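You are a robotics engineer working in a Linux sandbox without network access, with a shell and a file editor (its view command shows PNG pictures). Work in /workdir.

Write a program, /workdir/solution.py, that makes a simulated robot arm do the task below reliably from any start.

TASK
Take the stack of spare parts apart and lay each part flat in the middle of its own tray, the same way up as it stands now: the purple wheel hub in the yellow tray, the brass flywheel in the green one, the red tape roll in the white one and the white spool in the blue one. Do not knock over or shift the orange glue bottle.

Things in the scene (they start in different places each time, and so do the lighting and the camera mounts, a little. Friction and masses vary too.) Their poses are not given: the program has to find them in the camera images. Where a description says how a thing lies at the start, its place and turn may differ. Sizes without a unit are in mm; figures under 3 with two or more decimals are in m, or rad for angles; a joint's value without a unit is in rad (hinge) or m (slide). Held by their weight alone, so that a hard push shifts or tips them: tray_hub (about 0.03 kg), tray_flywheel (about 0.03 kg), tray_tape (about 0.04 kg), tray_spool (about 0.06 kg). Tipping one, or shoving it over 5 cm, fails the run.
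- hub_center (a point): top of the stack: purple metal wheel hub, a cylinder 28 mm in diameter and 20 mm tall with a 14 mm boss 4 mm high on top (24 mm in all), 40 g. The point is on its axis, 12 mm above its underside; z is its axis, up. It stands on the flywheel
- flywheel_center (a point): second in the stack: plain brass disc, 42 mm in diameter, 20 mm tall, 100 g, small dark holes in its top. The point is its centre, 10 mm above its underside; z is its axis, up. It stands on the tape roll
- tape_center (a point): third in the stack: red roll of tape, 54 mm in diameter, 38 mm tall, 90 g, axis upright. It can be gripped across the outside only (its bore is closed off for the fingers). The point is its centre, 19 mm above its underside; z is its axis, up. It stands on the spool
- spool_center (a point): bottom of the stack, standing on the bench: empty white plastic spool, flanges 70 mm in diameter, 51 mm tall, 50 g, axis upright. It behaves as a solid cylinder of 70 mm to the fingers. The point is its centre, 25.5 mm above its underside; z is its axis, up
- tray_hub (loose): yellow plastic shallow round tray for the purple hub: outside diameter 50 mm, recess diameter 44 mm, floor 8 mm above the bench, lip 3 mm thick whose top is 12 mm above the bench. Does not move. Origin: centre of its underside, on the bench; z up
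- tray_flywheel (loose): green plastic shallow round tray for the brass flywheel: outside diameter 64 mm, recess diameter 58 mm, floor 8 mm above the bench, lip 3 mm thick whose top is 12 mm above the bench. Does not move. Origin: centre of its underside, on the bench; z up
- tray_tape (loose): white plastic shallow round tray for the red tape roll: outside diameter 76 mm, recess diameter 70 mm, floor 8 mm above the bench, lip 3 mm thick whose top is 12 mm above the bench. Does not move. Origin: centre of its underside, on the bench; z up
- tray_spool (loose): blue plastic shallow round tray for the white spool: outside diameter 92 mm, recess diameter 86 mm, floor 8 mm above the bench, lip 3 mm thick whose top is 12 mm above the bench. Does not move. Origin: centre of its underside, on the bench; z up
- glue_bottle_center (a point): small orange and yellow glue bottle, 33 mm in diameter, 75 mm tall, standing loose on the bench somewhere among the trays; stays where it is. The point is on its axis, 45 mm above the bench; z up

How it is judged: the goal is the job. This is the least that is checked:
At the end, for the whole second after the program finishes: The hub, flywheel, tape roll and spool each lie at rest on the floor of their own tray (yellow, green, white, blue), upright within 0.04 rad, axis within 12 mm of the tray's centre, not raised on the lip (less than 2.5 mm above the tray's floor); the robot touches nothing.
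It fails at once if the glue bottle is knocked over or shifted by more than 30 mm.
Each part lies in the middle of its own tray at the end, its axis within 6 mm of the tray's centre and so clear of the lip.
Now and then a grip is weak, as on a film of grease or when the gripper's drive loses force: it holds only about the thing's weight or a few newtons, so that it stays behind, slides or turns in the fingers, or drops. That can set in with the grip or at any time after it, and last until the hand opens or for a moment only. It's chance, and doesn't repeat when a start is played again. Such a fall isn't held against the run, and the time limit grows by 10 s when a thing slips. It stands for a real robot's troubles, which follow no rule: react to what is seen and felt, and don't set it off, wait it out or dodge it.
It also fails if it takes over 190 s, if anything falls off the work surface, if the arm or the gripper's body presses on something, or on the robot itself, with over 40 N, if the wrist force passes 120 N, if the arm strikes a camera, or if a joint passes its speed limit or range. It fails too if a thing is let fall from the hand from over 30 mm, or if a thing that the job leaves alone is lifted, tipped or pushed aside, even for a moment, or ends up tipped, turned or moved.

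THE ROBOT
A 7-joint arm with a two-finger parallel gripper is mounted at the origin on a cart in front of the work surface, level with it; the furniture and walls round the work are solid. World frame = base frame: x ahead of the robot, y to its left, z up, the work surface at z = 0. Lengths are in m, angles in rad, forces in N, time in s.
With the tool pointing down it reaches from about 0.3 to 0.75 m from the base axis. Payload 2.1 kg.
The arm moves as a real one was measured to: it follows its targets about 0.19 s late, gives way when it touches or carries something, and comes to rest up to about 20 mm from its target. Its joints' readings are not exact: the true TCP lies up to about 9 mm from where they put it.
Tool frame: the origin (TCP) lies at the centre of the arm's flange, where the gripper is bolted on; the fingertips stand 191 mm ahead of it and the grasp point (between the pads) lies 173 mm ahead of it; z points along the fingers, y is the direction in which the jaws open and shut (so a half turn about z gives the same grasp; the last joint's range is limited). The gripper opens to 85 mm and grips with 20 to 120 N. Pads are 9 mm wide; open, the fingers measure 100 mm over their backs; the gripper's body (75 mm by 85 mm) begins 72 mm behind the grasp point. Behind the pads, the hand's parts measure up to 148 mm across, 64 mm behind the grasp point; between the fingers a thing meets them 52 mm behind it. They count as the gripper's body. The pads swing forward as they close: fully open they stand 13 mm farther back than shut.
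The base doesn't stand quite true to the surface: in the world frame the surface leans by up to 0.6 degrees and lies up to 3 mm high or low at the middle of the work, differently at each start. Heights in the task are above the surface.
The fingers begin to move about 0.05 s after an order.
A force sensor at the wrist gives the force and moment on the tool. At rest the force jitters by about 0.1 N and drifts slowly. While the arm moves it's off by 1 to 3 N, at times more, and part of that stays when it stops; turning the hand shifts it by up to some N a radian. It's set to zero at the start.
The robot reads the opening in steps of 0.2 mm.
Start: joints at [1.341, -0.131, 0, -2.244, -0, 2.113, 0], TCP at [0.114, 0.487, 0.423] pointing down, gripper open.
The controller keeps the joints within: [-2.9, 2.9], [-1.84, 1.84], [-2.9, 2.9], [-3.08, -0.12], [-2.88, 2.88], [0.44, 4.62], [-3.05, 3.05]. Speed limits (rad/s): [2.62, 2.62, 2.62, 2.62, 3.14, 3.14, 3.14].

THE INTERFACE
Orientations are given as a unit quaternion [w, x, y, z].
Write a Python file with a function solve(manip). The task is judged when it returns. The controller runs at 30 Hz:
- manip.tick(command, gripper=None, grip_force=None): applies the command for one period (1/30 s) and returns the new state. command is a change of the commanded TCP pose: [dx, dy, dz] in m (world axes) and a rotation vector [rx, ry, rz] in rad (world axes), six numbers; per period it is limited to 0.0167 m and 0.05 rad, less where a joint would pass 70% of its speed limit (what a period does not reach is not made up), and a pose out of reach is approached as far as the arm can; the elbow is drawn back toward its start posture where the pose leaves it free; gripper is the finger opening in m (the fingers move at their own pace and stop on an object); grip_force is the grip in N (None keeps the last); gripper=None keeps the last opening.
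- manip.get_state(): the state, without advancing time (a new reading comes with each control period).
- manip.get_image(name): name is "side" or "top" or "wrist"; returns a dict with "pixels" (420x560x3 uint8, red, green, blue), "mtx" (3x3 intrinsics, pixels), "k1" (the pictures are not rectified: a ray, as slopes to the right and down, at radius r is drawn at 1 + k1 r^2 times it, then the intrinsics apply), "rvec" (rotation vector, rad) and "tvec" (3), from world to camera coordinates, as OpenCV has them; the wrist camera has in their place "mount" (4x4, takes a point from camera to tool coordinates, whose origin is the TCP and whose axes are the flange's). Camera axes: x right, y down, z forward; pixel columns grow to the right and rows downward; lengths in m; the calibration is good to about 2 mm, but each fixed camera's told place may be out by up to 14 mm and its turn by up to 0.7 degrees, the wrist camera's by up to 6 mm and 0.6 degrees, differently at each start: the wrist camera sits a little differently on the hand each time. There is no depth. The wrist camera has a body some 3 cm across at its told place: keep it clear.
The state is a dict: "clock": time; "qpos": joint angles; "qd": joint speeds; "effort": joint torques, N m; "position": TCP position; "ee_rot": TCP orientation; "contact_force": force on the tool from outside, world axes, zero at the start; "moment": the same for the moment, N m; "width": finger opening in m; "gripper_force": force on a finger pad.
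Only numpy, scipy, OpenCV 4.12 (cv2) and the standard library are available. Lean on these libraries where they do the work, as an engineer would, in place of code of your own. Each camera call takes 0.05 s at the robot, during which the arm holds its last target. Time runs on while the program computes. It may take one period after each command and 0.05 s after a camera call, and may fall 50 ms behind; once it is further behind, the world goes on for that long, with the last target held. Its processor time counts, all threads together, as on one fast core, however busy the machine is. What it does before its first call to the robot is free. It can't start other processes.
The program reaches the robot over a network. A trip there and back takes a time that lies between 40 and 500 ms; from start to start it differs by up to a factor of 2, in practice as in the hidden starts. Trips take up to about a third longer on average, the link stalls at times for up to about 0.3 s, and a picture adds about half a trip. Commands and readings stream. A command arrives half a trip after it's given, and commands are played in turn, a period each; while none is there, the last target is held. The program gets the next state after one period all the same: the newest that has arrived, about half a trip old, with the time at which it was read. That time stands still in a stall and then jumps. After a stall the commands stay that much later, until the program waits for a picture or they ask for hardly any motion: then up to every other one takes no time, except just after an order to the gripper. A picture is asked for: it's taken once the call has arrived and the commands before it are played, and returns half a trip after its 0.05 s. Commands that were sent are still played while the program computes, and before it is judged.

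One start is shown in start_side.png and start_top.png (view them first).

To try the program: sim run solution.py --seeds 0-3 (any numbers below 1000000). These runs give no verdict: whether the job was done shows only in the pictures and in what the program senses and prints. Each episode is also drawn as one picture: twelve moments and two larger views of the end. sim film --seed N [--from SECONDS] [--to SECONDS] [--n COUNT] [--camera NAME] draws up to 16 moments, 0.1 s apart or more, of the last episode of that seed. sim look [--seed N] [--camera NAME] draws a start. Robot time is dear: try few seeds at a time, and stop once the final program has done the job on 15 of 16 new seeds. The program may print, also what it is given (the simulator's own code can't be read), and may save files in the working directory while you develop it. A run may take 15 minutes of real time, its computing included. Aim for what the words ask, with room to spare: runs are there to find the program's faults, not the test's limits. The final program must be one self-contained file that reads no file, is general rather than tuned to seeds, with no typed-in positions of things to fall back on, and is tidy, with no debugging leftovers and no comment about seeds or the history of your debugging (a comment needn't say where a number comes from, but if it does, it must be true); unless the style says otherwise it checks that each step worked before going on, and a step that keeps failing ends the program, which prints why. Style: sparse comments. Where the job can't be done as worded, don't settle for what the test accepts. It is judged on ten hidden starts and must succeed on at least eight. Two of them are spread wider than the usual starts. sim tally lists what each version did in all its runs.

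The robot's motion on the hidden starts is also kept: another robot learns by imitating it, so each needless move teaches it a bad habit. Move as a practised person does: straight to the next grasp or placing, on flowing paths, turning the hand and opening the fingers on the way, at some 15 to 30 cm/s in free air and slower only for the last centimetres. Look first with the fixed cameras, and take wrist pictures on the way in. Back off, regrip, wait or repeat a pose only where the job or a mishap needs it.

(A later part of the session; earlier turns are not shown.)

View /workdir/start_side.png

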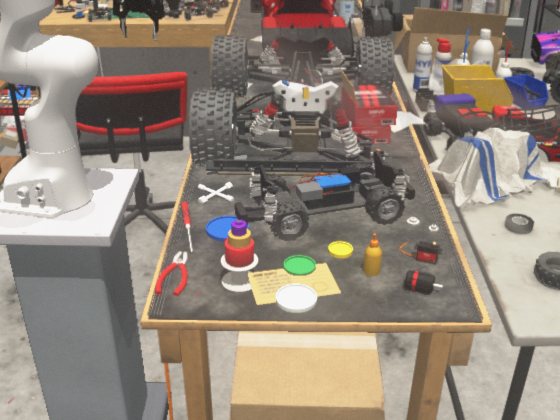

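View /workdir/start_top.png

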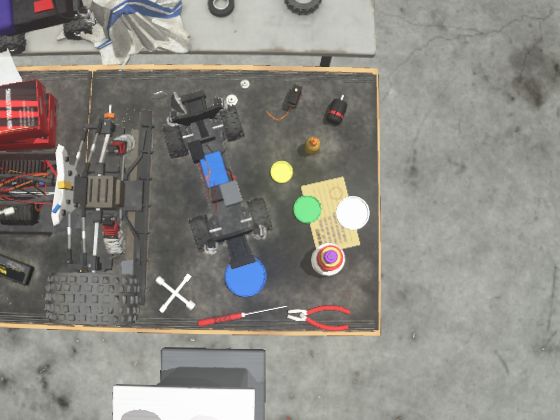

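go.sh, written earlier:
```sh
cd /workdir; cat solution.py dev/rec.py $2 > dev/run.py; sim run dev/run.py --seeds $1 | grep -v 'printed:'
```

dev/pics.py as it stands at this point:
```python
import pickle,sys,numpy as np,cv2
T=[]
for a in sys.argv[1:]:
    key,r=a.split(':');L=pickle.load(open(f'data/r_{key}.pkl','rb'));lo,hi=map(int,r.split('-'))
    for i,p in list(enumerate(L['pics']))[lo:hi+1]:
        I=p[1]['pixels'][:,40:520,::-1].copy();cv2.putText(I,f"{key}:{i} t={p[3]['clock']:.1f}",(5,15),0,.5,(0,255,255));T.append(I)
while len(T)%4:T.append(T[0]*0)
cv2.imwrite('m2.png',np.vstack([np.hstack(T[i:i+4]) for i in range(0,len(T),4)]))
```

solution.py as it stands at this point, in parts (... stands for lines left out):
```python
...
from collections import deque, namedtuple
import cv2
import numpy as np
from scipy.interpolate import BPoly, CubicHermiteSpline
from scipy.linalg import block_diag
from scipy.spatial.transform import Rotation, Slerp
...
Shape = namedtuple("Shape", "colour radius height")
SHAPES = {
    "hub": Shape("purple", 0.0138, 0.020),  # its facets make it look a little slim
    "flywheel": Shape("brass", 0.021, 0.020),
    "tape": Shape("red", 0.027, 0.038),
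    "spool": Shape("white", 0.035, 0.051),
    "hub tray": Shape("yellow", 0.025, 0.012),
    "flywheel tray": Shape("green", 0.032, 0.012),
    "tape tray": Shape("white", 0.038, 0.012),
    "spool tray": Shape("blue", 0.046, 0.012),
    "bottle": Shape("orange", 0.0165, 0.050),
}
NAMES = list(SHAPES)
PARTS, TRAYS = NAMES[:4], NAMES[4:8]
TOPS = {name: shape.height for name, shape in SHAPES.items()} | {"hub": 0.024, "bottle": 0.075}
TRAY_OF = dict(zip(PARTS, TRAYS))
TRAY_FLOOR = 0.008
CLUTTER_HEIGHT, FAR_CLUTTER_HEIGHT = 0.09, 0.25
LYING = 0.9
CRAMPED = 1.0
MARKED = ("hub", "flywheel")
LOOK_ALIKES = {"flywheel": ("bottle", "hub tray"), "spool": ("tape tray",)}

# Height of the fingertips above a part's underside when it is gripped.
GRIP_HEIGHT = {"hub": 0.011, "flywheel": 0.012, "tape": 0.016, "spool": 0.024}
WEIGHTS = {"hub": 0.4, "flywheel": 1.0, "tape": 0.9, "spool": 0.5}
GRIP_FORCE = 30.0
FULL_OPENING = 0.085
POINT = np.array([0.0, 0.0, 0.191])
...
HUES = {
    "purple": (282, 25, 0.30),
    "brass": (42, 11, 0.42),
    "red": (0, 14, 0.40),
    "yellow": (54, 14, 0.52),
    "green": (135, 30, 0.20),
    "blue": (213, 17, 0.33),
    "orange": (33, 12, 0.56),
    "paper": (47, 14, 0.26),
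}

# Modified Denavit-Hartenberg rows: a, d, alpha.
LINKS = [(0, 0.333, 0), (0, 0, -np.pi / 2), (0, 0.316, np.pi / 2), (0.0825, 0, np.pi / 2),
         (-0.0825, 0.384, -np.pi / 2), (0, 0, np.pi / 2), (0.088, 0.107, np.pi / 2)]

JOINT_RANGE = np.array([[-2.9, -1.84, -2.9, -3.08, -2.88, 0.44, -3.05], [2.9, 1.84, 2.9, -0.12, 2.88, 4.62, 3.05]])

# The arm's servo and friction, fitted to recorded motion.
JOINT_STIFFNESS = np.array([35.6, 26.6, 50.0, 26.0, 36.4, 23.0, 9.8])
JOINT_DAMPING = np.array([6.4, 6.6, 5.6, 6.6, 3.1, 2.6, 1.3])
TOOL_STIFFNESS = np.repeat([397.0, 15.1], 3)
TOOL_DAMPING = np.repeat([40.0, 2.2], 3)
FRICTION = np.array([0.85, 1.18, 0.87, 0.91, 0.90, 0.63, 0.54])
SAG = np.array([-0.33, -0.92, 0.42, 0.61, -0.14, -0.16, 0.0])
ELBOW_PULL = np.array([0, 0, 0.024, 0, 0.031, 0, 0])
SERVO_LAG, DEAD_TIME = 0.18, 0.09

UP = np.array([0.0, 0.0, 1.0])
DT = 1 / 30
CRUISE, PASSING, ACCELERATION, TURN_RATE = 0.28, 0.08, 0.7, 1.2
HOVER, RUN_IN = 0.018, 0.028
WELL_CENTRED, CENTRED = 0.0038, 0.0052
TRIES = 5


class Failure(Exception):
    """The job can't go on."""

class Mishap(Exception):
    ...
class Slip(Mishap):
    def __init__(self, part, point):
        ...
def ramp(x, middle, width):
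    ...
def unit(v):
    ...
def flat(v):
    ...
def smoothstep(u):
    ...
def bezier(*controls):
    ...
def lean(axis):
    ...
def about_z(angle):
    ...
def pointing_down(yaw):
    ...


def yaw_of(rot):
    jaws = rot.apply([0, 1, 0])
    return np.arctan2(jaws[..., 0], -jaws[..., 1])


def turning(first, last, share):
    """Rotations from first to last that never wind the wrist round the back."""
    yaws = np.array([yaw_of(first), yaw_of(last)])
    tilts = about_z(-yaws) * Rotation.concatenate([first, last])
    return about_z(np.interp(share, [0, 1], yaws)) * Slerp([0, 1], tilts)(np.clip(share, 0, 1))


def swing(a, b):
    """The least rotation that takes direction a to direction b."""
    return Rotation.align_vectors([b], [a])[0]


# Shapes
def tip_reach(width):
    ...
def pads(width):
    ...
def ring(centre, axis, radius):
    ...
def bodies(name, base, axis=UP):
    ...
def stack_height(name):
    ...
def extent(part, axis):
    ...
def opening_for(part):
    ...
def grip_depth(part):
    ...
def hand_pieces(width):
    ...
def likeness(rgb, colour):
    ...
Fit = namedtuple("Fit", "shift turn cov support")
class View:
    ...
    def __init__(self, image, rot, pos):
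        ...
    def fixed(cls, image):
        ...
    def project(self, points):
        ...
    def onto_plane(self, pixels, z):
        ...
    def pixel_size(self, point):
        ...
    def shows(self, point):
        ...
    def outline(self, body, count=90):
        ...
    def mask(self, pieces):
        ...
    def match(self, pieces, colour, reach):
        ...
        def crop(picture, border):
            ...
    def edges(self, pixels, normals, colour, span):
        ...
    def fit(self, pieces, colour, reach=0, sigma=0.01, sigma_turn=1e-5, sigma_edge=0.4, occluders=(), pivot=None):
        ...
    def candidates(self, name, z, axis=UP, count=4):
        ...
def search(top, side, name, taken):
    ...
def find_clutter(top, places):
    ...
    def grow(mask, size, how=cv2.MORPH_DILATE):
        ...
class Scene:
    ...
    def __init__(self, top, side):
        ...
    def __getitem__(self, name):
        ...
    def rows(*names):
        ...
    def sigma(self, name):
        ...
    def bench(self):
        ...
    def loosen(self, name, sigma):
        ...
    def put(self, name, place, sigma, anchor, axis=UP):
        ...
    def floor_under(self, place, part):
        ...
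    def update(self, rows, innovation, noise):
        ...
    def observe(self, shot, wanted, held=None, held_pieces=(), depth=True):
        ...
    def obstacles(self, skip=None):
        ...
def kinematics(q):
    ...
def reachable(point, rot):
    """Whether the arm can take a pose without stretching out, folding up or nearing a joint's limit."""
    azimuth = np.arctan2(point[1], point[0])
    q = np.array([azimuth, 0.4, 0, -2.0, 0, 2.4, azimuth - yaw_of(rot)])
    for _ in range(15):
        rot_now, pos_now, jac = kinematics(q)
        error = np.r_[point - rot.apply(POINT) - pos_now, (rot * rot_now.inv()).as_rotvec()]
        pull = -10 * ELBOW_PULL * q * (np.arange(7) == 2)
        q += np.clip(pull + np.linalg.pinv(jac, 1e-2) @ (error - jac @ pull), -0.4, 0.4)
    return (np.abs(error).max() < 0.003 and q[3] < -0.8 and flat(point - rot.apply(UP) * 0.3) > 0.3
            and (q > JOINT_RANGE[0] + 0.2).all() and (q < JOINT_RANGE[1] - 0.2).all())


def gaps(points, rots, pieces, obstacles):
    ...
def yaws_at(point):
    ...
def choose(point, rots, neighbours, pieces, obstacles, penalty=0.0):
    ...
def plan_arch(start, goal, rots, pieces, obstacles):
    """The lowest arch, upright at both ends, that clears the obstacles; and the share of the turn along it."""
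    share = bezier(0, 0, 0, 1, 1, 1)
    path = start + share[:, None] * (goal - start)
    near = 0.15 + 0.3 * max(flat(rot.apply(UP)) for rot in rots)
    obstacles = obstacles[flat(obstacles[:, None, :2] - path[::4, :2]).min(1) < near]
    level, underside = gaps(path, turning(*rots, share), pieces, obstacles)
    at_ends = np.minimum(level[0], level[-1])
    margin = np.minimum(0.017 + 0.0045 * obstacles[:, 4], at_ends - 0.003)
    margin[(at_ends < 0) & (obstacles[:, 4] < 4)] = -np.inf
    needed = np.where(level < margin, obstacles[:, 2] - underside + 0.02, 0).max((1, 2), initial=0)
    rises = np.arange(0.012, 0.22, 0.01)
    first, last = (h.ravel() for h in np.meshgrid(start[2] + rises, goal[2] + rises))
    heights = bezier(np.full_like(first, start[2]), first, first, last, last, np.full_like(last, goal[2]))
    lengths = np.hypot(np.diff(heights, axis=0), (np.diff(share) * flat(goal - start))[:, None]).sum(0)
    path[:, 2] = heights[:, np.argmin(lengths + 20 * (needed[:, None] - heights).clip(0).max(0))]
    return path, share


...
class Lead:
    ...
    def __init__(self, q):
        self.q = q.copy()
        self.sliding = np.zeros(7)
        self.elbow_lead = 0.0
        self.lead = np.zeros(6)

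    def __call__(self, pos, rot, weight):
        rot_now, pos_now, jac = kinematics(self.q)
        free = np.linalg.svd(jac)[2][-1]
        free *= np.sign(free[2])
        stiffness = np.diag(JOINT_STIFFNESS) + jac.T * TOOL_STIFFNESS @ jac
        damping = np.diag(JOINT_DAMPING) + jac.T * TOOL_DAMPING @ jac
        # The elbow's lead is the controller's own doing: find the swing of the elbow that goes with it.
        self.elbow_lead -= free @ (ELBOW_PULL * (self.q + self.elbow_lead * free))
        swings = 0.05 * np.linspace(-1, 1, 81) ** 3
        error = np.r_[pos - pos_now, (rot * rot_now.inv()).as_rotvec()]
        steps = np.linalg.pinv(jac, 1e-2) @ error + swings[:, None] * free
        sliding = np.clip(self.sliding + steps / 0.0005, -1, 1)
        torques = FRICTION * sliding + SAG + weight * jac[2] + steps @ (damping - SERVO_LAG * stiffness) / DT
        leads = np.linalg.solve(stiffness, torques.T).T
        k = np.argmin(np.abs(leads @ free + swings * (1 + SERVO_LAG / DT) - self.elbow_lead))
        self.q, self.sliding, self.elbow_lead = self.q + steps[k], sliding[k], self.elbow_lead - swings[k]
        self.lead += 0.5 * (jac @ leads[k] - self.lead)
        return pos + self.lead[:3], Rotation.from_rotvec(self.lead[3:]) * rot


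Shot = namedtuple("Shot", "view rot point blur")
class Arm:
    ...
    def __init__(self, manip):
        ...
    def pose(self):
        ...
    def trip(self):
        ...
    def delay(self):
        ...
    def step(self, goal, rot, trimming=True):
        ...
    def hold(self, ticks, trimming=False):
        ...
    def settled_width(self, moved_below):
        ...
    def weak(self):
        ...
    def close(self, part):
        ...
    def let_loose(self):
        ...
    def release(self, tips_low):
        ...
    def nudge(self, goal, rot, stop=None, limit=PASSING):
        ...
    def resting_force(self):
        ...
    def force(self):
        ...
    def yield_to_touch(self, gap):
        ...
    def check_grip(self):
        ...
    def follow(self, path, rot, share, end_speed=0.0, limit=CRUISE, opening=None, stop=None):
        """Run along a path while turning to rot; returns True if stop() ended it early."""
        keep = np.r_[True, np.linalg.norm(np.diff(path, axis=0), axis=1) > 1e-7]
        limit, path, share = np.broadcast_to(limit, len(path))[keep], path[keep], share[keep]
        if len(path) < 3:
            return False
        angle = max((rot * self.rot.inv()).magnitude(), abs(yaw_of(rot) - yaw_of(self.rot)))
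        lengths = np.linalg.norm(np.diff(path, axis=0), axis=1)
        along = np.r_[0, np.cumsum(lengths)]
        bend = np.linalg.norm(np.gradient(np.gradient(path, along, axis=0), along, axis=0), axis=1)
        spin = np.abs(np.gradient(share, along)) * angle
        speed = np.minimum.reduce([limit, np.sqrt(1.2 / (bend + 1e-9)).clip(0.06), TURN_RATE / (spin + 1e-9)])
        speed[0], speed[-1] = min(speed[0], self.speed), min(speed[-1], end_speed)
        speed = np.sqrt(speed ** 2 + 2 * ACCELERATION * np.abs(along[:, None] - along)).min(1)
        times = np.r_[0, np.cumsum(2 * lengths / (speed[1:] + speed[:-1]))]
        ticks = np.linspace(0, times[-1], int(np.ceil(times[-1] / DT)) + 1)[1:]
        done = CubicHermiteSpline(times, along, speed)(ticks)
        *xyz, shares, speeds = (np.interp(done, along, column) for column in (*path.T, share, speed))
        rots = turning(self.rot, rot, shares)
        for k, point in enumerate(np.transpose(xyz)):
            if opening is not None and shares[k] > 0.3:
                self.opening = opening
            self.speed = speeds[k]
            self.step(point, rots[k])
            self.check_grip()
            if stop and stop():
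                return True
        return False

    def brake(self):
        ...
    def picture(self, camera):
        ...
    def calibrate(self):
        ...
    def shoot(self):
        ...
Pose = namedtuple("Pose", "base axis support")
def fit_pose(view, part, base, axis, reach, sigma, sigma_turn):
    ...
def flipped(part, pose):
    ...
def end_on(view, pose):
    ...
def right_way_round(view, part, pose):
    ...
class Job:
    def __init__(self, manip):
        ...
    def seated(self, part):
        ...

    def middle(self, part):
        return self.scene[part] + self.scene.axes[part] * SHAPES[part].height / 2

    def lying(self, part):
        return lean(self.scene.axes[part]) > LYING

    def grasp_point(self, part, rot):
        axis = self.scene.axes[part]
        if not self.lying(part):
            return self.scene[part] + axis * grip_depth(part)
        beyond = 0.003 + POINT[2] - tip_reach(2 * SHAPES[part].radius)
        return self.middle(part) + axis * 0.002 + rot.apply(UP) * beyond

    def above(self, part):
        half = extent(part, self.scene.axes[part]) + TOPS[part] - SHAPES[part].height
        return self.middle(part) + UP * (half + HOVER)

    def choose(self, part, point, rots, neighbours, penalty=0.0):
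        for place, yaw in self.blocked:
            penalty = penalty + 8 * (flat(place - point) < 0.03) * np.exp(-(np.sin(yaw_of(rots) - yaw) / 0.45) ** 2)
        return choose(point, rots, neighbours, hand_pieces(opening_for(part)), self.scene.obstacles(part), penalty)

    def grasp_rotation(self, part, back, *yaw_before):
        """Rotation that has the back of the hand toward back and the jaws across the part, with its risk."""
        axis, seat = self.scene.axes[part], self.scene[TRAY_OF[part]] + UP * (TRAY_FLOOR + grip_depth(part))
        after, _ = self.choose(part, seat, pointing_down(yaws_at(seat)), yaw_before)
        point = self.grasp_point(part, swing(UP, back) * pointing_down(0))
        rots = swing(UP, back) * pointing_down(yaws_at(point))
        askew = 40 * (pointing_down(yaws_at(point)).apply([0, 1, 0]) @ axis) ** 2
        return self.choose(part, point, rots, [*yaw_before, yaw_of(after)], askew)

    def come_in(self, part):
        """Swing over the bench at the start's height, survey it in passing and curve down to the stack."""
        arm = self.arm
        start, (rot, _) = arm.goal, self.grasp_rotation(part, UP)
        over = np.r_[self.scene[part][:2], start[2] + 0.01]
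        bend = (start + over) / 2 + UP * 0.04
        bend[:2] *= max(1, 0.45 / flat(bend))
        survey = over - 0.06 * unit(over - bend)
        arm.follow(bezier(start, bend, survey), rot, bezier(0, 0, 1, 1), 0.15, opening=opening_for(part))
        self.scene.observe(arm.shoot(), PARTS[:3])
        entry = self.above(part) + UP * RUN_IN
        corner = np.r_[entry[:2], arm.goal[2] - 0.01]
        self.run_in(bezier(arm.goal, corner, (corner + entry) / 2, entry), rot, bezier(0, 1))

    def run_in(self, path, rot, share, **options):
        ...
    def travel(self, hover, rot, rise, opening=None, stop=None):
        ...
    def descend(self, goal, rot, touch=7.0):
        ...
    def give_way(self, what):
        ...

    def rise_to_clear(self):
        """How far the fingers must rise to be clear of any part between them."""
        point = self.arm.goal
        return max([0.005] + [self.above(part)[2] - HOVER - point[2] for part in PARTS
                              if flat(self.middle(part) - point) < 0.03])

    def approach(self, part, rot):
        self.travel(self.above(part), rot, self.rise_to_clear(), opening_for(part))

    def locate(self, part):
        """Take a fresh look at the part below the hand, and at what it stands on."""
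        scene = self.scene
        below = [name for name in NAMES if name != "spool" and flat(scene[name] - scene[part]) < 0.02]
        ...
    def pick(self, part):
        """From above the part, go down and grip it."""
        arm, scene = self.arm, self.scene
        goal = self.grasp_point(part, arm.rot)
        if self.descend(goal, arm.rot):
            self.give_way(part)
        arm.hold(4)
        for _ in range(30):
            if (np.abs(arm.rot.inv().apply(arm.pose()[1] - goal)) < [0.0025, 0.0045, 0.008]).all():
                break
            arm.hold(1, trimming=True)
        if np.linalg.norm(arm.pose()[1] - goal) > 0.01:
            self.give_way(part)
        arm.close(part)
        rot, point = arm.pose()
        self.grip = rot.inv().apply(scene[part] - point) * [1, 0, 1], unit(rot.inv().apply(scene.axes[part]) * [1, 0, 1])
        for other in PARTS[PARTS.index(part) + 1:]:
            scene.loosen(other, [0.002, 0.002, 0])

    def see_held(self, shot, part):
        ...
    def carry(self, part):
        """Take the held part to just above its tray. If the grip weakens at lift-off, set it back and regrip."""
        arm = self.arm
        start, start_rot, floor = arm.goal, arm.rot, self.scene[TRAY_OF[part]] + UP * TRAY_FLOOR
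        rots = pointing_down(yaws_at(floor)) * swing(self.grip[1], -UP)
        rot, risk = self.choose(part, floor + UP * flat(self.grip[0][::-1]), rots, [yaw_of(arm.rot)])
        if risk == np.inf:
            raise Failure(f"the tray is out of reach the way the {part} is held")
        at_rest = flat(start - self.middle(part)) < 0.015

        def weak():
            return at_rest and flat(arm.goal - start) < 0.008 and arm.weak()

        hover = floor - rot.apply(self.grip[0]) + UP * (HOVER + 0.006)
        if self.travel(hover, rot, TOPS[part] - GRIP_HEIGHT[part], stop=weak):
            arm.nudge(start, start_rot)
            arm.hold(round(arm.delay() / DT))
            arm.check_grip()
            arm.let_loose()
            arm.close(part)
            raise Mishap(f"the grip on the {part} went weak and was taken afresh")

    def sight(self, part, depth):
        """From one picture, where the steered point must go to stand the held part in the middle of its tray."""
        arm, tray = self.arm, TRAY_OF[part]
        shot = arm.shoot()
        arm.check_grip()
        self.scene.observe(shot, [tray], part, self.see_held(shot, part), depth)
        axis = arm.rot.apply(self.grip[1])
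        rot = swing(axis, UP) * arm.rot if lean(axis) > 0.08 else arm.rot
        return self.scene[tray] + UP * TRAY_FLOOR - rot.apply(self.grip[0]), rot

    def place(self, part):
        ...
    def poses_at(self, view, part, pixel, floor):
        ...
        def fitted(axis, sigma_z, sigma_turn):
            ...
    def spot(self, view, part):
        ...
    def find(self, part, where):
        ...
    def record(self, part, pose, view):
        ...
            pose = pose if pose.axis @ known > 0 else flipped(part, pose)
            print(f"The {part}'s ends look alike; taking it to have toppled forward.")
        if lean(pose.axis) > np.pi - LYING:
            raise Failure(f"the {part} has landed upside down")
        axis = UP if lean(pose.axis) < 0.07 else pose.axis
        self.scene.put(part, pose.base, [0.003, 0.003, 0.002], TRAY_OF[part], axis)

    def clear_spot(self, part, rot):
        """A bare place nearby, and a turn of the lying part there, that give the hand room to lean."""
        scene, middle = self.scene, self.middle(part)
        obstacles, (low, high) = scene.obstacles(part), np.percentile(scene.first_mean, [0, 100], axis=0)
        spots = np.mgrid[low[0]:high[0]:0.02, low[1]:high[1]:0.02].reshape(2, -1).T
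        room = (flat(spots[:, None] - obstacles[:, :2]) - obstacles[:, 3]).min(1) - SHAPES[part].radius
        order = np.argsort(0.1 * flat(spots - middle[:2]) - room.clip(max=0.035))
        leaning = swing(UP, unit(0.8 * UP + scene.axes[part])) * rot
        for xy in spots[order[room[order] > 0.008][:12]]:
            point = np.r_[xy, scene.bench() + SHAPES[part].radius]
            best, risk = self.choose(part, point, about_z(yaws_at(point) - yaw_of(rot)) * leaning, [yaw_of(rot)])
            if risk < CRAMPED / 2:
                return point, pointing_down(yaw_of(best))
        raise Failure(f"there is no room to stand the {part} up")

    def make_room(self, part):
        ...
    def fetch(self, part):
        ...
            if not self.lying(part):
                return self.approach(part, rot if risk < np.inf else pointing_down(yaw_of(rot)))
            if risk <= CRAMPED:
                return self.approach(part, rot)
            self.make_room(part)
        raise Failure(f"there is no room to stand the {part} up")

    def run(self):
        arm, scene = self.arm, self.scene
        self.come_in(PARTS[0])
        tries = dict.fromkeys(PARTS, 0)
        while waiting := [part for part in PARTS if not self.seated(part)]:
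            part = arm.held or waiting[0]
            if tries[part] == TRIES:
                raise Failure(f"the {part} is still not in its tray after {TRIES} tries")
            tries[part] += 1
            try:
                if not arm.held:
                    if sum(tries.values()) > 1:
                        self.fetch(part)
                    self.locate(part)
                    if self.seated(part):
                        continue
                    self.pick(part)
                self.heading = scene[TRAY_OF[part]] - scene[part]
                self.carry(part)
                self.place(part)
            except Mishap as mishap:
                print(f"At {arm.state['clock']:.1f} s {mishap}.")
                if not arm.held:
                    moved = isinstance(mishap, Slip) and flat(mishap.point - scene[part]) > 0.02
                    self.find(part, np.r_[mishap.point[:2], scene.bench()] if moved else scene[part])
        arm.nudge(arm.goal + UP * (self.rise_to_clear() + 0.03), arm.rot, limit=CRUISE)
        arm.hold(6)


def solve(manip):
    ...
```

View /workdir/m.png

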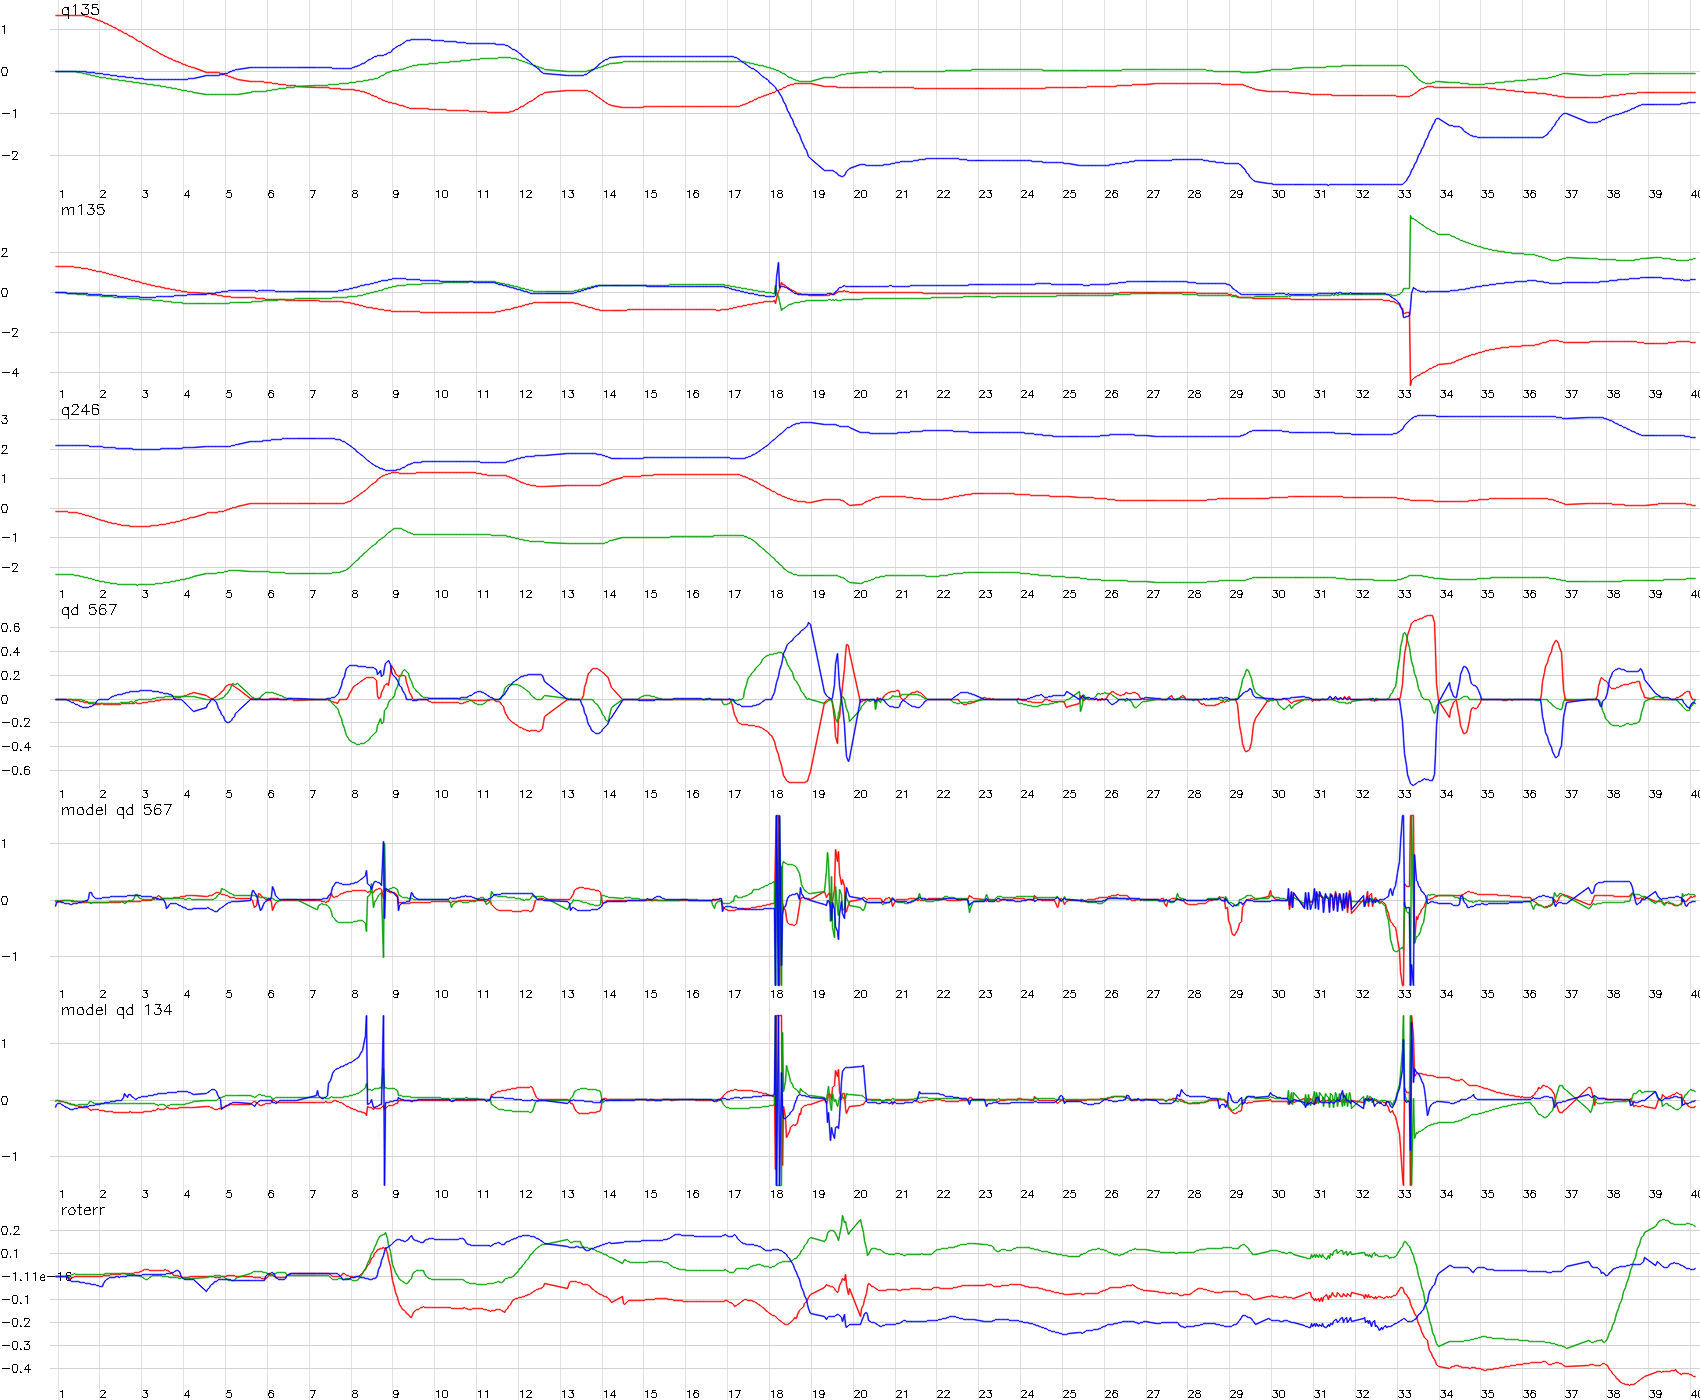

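```bash
cd /workdir && python3 dev/show.py 2231082 | head -12; cat > dev/t_sv.py <<'E'
import pickle,sys,numpy as np,glob
sys.path.insert(0,'.')
from solution import *
np.set_printoptions(precision=2,suppress=True,linewidth=170)
lim=np.array([2.62]*4+[3.14]*3)
for fn in sorted(glob.glob('data/r_*')):
    L=pickle.load(open(fn,'rb'));S=[k[5] for k in L['ticks']]
    Q=np.array([s['qpos'] for s in S]);QD=np.array([s['qd'] for s in S]);P=np.array([s['position'] for s in S])
    sv=[np.linalg.svd(kinematics(q)[2])[1][-1] for q in Q[::5]]
    print(fn,'sv %.3f'%min(sv),'q6max %.2f q4max %.2f'%(Q[:,5].max(),Q[:,3].max()),'r',flat(P).min().round(2),flat(P).max().round(2),(abs(QD)/lim).max(0))
E
python3 dev/t_sv.py
```

View /workdir/m2.png

```text
wait 0.2041499999999994
hub
   3 meas [ 545.4 -374.   111.4] sd [2.  3.4 5.7] est [ 544.5 -370.9  111.3] 0.72 blur [ 1.4 -5.  -0.3]
   4 meas [ 542.5 -371.   109.7] sd [1.3 0.7 3.8] est [ 542.7 -370.6  111.2] 0.92 blur [ 0.4 -0.2 -3.5]
   6 meas [ 526.7 -250.1   14.9] sd [0.9 1.3 4.3] est [ 526.8 -250.2   15. ] 0.75 blur [-0.4 -0.7 -3.4]
   7 meas [ 402.4 -288.6    9. ] sd [0.2 1.7 4.4] est [ 402.4 -286.8   14.5] 0.57 blur [-0.2  0.1 -1.1]
flywheel
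   3 meas [ 544.3 -371.4   93.4] sd [1.8 3.3 6.3] est [ 544.  -369.3   91.3] 0.5 blur [ 1.4 -5.  -0.3]
   4 meas [ 541.6 -369.4   89.7] sd [1.  0.5 3.4] est [ 541.9 -368.9   91.2] 0.63 blur [ 0.4 -0.2 -3.5]
tape
   3 meas [ 544.6 -372.9   56.5] sd [1.4 2.7 5.6] est [ 544.4 -370.9   53.3] 0.52 blur [ 1.4 -5.  -0.3]
   4 meas [ 541.4 -370.8   54.8] sd [0.8 0.5 3. ] est [ 542.4 -370.6   53.4] 0.74 blur [ 0.4 -0.2 -3.5]
data/r_1895992.pkl sv 0.153 q6max 2.70 q4max -1.59 r 0.37 0.7 [0.23 0.29 0.1  0.3  0.11 0.2  0.46]
data/r_1944171.pkl sv 0.134 q6max 2.73 q4max -1.44 r 0.39 0.72 [0.19 0.34 0.11 0.42 0.1  0.24 0.36]
data/r_2086444.pkl sv 0.161 q6max 2.55 q4max -1.71 r 0.37 0.67 [0.21 0.23 0.11 0.2  0.11 0.22 0.46]
data/r_2086774.pkl sv 0.154 q6max 2.70 q4max -1.60 r 0.37 0.7 [0.24 0.35 0.09 0.44 0.1  0.16 0.18]
data/r_2110951.pkl sv 0.135 q6max 2.75 q4max -1.44 r 0.37 0.72 [0.22 0.25 0.1  0.34 0.11 0.23 0.17]
data/r_2111967.pkl sv 0.033 q6max 3.15 q4max -0.68 r 0.36 0.75 [0.29 0.46 0.44 0.54 0.71 0.57 0.72]
data/r_2115596.pkl sv 0.142 q6max 2.71 q4max -1.50 r 0.36 0.71 [0.22 0.24 0.11 0.32 0.13 0.18 0.21]
data/r_2125750.pkl sv 0.163 q6max 2.75 q4max -1.67 r 0.39 0.68 [0.21 0.26 0.1  0.36 0.11 0.22 0.39]
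data/r_2131403.pkl sv 0.138 q6max 2.72 q4max -1.47 r 0.36 0.72 [0.21 0.26 0.14 0.36 0.14 0.16 0.48]
data/r_2149063.pkl sv 0.160 q6max 2.67 q4max -1.66 r 0.38 0.69 [0.23 0.33 0.09 0.4  0.08 0.24 0.21]
data/r_2156107.pkl sv 0.137 q6max 2.71 q4max -1.46 r 0.36 0.72 [0.2  0.27 0.13 0.28 0.16 0.16 0.19]
data/r_2179538.pkl sv 0.131 q6max 2.71 q4max -1.41 r 0.38 0.73 [0.18 0.32 0.12 0.47 0.15 0.23 0.26]
data/r_2180720.pkl sv 0.139 q6max 2.72 q4max -1.48 r 0.38 0.72 [0.21 0.32 0.1  0.41 0.11 0.22 0.18]
data/r_2182877.pkl sv 0.133 q6max 2.72 q4max -1.47 r 0.38 0.7 [0.2  0.31 0.1  0.45 0.11 0.22 0.29]
data/r_2231082.pkl sv 0.120 q6max 2.67 q4max -1.32 r 0.38 0.69 [0.22 0.23 0.1  0.36 0.46 0.3  0.43]
data/r_2273492.pkl sv 0.151 q6max 2.60 q4max -1.58 r 0.37 0.69 [0.22 0.27 0.13 0.32 0.14 0.34 0.4 ]
```

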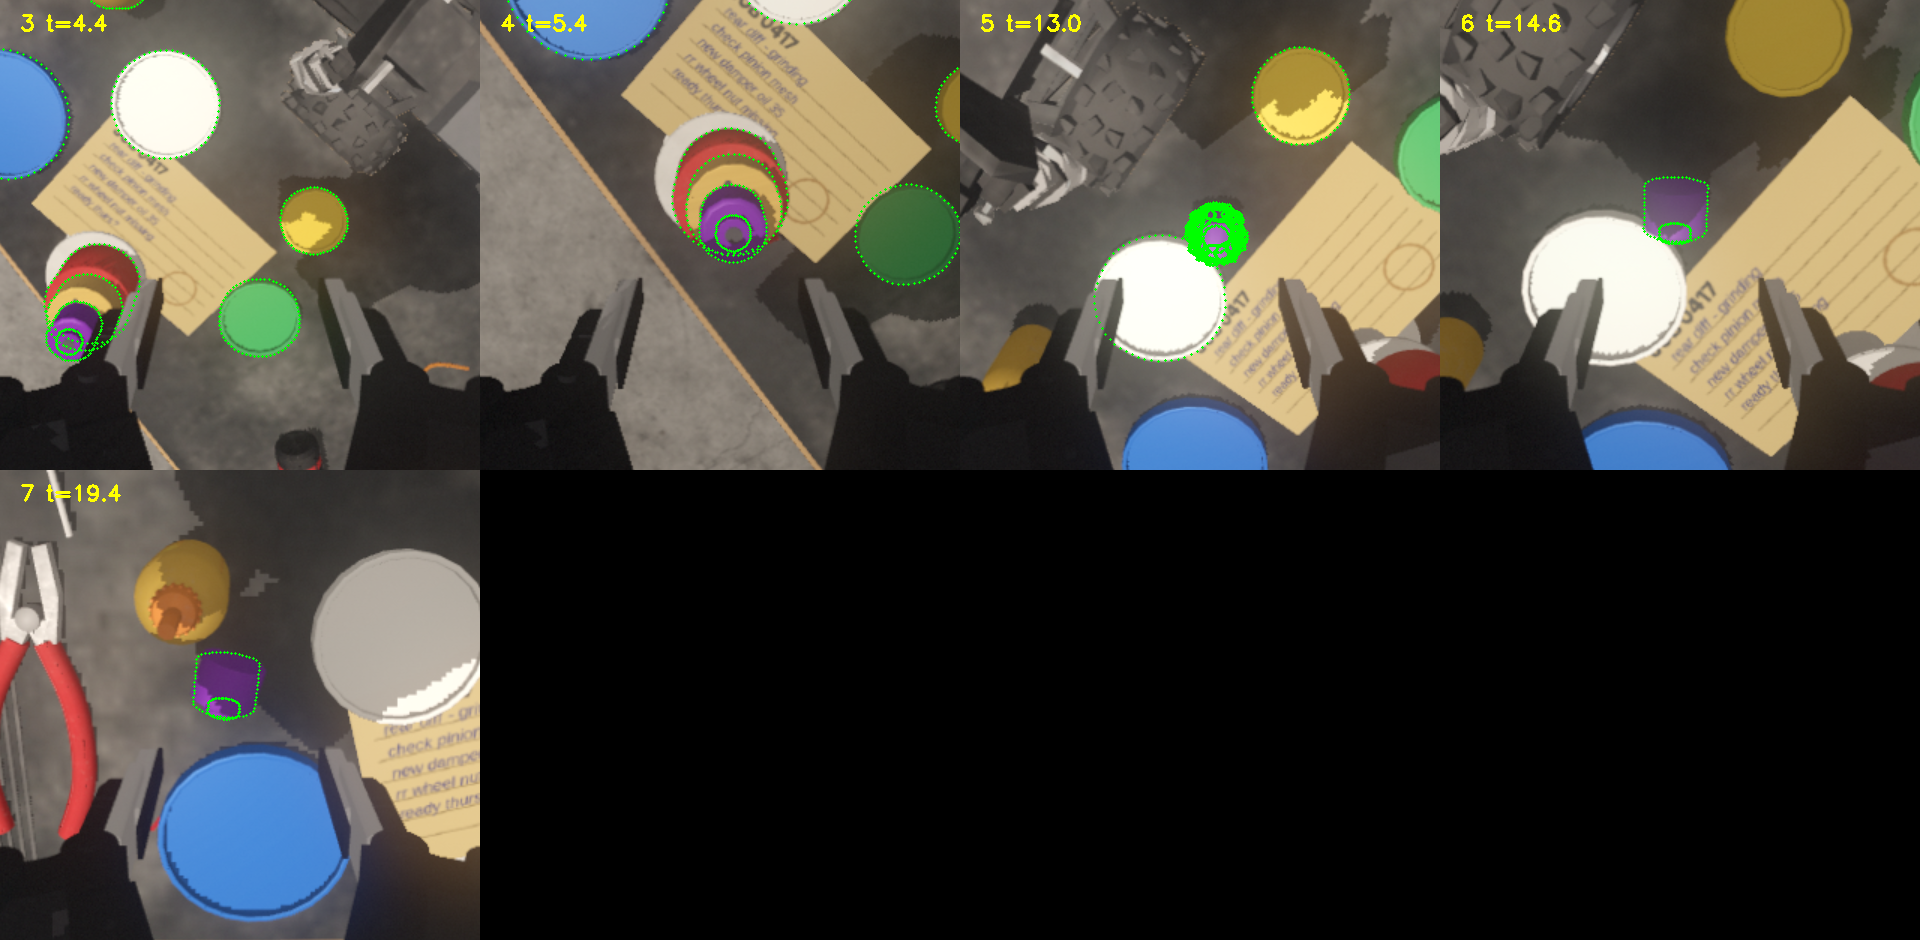

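```bash
cd /workdir && cat > dev/t_room.py <<'E'
import pickle,sys,numpy as np,types
sys.path.insert(0,'.')
from solution import *
np.set_printoptions(precision=3,suppress=True,linewidth=170)
def mk(key):
    L=pickle.load(open(f'data/r_{key}.pkl','rb'))
    j=Job.__new__(Job);j.blocked=[];j.scene=Scene(View.fixed(L['pics'][1][1]),View.fixed(L['pics'][2][1]));j.scene.mean=L['obs'][1][2].copy();return j,L
if __name__=='__main__':
    j,L=mk(2231082);sc=j.scene
    s=L['pics'][7][3];r=Rotation.from_quat(s['ee_rot'],scalar_first=True);ax=unit(r.apply([1,0,0])*[1,1,0]);print(ax,yaw_of(r))
    for sg in (1,-1):
        sc.put('hub',np.array([.4024,-.2868,.0145]),[.001]*3,'hub tray',ax*sg)
        rot,risk=j.grasp_rotation('hub',unit(UP+ax*sg),yaw_of(r));print(sg,risk,yaw_of(rot),rot.apply(UP))
    print(sc.mean)
E
python3 dev/t_room.py
```

```text
[ 0.019 -1.     0.   ] -1.5518575106159627
1 2.2815455889452516 -1.5397746378813744 [-0.013  0.707 -0.707]
-1 17.37210850379347 -1.588237139703352 [ 0.013 -0.707 -0.707]
[[ 0.402 -0.287  0.015]
 [ 0.542 -0.369  0.091]
 [ 0.542 -0.371  0.053]
 [ 0.542 -0.37   0.002]
 [ 0.598 -0.225  0.001]
 [ 0.648 -0.302  0.002]
 [ 0.466 -0.273  0.002]
 [ 0.411 -0.378  0.002]
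 [ 0.382 -0.254  0.002]]
```

```bash
cd /workdir && cp solution.py dev/v2.py && python3 - <<'E'
import re
s=open('solution.py').read()
def rep(a,b):
    global s
    assert s.count(a)==1,(s.count(a),a)
    s=s.replace(a,b)
def cut(a,b,new):
    global s
    i=s.index(a);j=s.index(b,i);s=s[:i]+new+s[j:]
rep('''LYING = 0.9
CRAMPED = 1.0
''','''LYING, SELF_RIGHTING = 0.9, 0.7  # leans of a part's axis
CRAMPED = 6.0
''')
rep('''JOINT_RANGE = np.array([[-2.9, -1.84, -2.9, -3.08, -2.88, 0.44, -3.05], [2.9, 1.84, 2.9, -0.12, 2.88, 4.62, 3.05]])
''','''JOINT_RANGE = np.array([[-2.9, -1.84, -2.9, -3.08, -2.88, 0.44, -3.05], [2.9, 1.84, 2.9, -0.12, 2.88, 4.62, 3.05]])
JOINT_SPEED = np.array([2.62, 2.62, 2.62, 2.62, 3.14, 3.14, 3.14])
''')
rep('''"""Whether the arm can take a pose without stretching out, folding up or nearing a joint's limit."""''','''"""Whether the arm can take a pose without stretching its elbow or wrist, folding up or nearing a joint's limit."""''')
rep('''q[3] < -0.8 and flat(point - rot.apply(UP) * 0.3) > 0.3
            and (q''','''q[3] < -1.15 and q[5] < 2.65
            and flat(point - rot.apply(UP) * 0.3) > 0.3
            and (q''')
rep('''        self.lead = np.zeros(6)

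''','''        self.lead = np.zeros(6)
        self.haste = 0.0  # the largest share of a joint's speed limit that the last step took

''')
rep('''        self.lead += 0.5''','''        self.haste = np.abs(steps[k] / (JOINT_SPEED * DT)).max()
        self.lead += 0.5''')
cut('''        ticks = np.linspace(0, times[-1]''','''            self.check_grip()
            if stop and stop()''','''        progress, rot_at = CubicHermiteSpline(times, along, speed), turning(self.rot, rot)
        now, pace, tick = 0.0, 1.0, times[-1] / np.ceil(times[-1] / DT)
        while now < times[-1] - 1e-6:
            now = min(times[-1], now + pace * tick)
            done = progress(now)
            *point, turned, self.speed = (np.interp(done, along, column) for column in (*path.T, share, pace * speed))
            if opening is not None and turned > 0.3:
                self.opening = opening
            self.step(np.array(point), rot_at(turned))
            # The controller drops what a joint can't do in a period, so slow down well before that.
            pace = np.clip(pace * min(1.15, 0.45 / (self.lead.haste + 1e-9)), 0.15, 1)
''')
cut('def turning(','def swing(','''def turning(first, last):
    """The rotation by share of the way from first to last; it never winds the wrist round the back."""
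    yaws = np.array([yaw_of(first), yaw_of(last)])
    tilt = Slerp([0, 1], about_z(-yaws) * Rotation.concatenate([first, last]))
    return lambda share: about_z(np.interp(share, [0, 1], yaws)) * tilt(np.clip(share, 0, 1))


''')
rep('turning(*rots, share)','turning(*rots)(share)')
rep('''        angle = max((rot * self.rot.inv()).magnitude(), abs(yaw_of(rot) - yaw_of(self.rot)))
''','''        angle = abs(yaw_of(rot) - yaw_of(self.rot)) + 1.5 * np.linalg.norm(rot.apply(UP) - self.rot.apply(UP))
''')
cut('    def clear_spot(','    def run(self)','''    def stand_up(self, part):
        """Set a part that was picked up lying on its rim in an empty tray, leaning so that it settles upright."""
        arm, scene = self.arm, self.scene
        axis = self.grip[1]
        tilt = swing(axis, unit(axis * [1, 1, 0]) * np.sin(SELF_RIGHTING) - UP * np.cos(SELF_RIGHTING))
        height = TRAY_FLOOR + SHAPES[part].radius * np.sin(SELF_RIGHTING)
        options = []
        for tray in TRAYS[PARTS.index(part):]:
            point = scene[tray] + UP * (height + 0.005)
            rot, risk = self.choose(part, point, pointing_down(yaws_at(point)) * tilt, [yaw_of(arm.rot)])
            options.append((risk + 0.3 * len(options), tray, rot))
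        risk, tray, rot = min(options)
        if risk > CRAMPED:
            raise Failure(f"there is no room to stand the {part} up")
        self.travel(scene[tray] + UP * (height + HOVER) - rot.apply(self.grip[0]), rot, 0.015)
        shot = arm.shoot()
        scene.observe(shot, [tray], part, self.see_held(shot, part))
        self.descend(scene[tray] + UP * (height - 0.003) - rot.apply(self.grip[0]), rot, 3.5)
        arm.hold(round(arm.delay() / DT))
        scene.put(part, scene[tray] + UP * TRAY_FLOOR, [0.005, 0.005, 0.001], tray)
        arm.release(tips_low=False)
        self.find(part, scene[part])

''')
rep('''                        self.fetch(part)
''','''                        self.approach(part)
''')
rep('''                self.heading = scene[TRAY_OF[part]] - scene[part]
                self.carry(part)
                self.place(part)
''','''                if lean(-self.grip[1]) > LYING:
                    self.stand_up(part)
                else:
                    self.carry(part)
                    self.place(part)
''')
rep('''        at_rest = flat(start''','''        self.heading = floor - start
        at_rest = flat(start''')
rep('''    def approach(self, part, rot):
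''','''    def approach(self, part):
        rot = self.grasp_rotation(part, yaw_of(self.arm.rot))
''')
cut('    def grasp_rotation(','    def come_in(','''    def grasp_rotation(self, part, *yaw_before):
        """Rotation with the jaws across the part: along its axis if it stands or leans, from above if it lies."""
        axis, seat = self.scene.axes[part], self.scene[TRAY_OF[part]] + UP * (TRAY_FLOOR + grip_depth(part))
        after, _ = self.choose(part, seat, pointing_down(yaws_at(seat)), yaw_before)
        point = self.grasp_point(part)
        level = pointing_down(yaws_at(point))
        rots = level if self.lying(part) else swing(UP, axis) * level
        askew = 40 * (level.apply([0, 1, 0]) @ axis) ** 2
        rot, risk = self.choose(part, point, rots, [*yaw_before, yaw_of(after)], askew)
        return rot if risk < np.inf else pointing_down(yaw_of(rot))

''')
rep('start, (rot, _) = arm.goal, self.grasp_rotation(part, UP)','start, rot = arm.goal, self.grasp_rotation(part)')
cut('    def grasp_point(','    def above(','''    def grasp_point(self, part):
        if self.lying(part):
            return self.middle(part) + UP * (tip_reach(2 * SHAPES[part].radius) - POINT[2] - 0.005)
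        return self.scene[part] + self.scene.axes[part] * grip_depth(part)

''')
rep('goal = self.grasp_point(part, arm.rot)','goal = self.grasp_point(part)')
open('solution.py','w').write(s)
E
cat > dev/t_room2.py <<'E'
import glob,sys
sys.path.insert(0,'dev')
from t_room import *
for fn in sorted(glob.glob('data/r_*')):
    j,L=mk(fn[7:-4]);sc=j.scene;out=[]
    for part in ('hub',):
      for axis in (np.array([1.,0,0]),np.array([-1.,0,0])):
        tilt = swing(axis, unit(axis * [1, 1, 0]) * np.sin(SELF_RIGHTING) - UP * np.cos(SELF_RIGHTING))
        height = TRAY_FLOOR + SHAPES[part].radius * np.sin(SELF_RIGHTING)
        for tray in TRAYS:
            p=sc[tray]+UP*(height+.005);out.append(j.choose(part,p,pointing_down(yaws_at(p))*tilt,[-.5])[1])
    print(fn,np.round(out,1))
E
python3 dev/t_room2.py
```

```text
data/r_1895992.pkl [0.  0.  4.8 0.  0.  0.  2.8 0. ]
data/r_1944171.pkl [0.  0.  0.1 0.  0.4 0.  0.4 0. ]
data/r_2086444.pkl [0.6 0.  0.2 0.  0.4 0.  0.1 0. ]
data/r_2086774.pkl [0. 0. 0. 0. 0. 0. 0. 0.]
data/r_2110951.pkl [0.  0.  2.4 0.  0.  0.1 2.2 0. ]
data/r_2111967.pkl [1.6 0.  0.  0.  1.  0.  0.  0. ]
data/r_2115596.pkl [0.  0.  0.5 2.  0.  0.  0.7 2.9]
data/r_2125750.pkl [0.  0.  0.  0.  0.3 0.  0.  0. ]
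data/r_2131403.pkl [0.  2.3 0.  0.  0.  1.9 0.  0. ]
data/r_2149063.pkl [0.  0.  2.7 0.  0.8 0.  0.6 0. ]
data/r_2156107.pkl [0.  4.8 0.  0.1 0.  2.  0.  4.8]
data/r_2179538.pkl [0.1 0.  0.8 3.1 3.2 0.  1.1 0. ]
data/r_2180720.pkl [0.  0.  4.9 0.  0.  0.  4.8 0. ]
data/r_2182877.pkl [3.9 0.  0.9 0.  3.9 0.  0.4 0.1]
data/r_2231082.pkl [4.4 4.5 1.2 0.  4.6 3.2 1.3 0. ]
data/r_2273492.pkl [0.  1.8 0.  4.8 0.  1.2 0.  2.2]
```

```bash
cd /workdir && python3 - <<'E'
s=open('solution.py').read()
def rep(a,b):
    global s
    assert s.count(a)==1,(s.count(a),a)
    s=s.replace(a,b)
rep('CRAMPED = 6.0','CRAMPED = 2.0')
rep('0.0038, 0.0052','0.0038, 0.0046')
rep('''        rot = swing(axis, UP) * arm.rot if''','''        if lean(axis) > 0.3:
            raise Mishap(f"the {part} has turned in the fingers")
        rot = swing(axis, UP) * arm.rot if''')
open('solution.py','w').write(s)
E
bash dev/go.sh 14-15 dev/d2.py
```

```text
seed 14: ran (78.46 s, 3.71 s of it while the program computed)
  peaks (forces smoothed over 0.04 s; joint_speed as a share of its limit): {'wrist_N': 9.77, 'joint_speed': 0.68}
      [tip] hub [ 0.53  -0.24   0.052] 2.46
    At 12.4 s the hub slipped in the fingers.
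    At 34.8 s the hub won't settle in the middle of its tray.
    At 40.5 s the hub won't settle in the middle of its tray.
    The hub stands 2.3 mm from the middle of its tray.
    At 48.9 s the hand met something on the way to the flywheel.
    At 55.0 s the hand met something on the way to the flywheel.
    At 60.5 s the hand met something on the way to the flywheel.
    At 64.9 s the flywheel is not where it was.
    At 69.8 s the flywheel is not where it was.
    Stopped: the flywheel is still not in its tray after 5 tries.
    log 2231082
seed 15: ran (71.53 s, 4.01 s of it while the program computed)
  peaks (forces smoothed over 0.04 s; joint_speed as a share of its limit): {'wrist_N': 20.11, 'joint_speed': 0.46}
      [tip] hub [ 0.65 -0.34  0.05] 0.0
    At 12.3 s the hub slipped in the fingers.
    The hub stands 1.2 mm from the middle of its tray.
    The flywheel stands 1.5 mm from the middle of its tray.
      [tip] tape [ 0.65  -0.34   0.048] 0.0
    At 45.6 s the tape slipped in the fingers.
    The tape's ends look alike; taking it to have toppled forward.
    At 51.3 s the hand met something on the way to the tape.
    The tape's ends look alike; taking it to have toppled forward.
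    Stopped: the tape can't be made out.
    log 2111967
seed 14 drawn, picture: /workdir/pics/film_41_14.png
seed 15 drawn, picture: /workdir/pics/film_41_15.png
2 run
```

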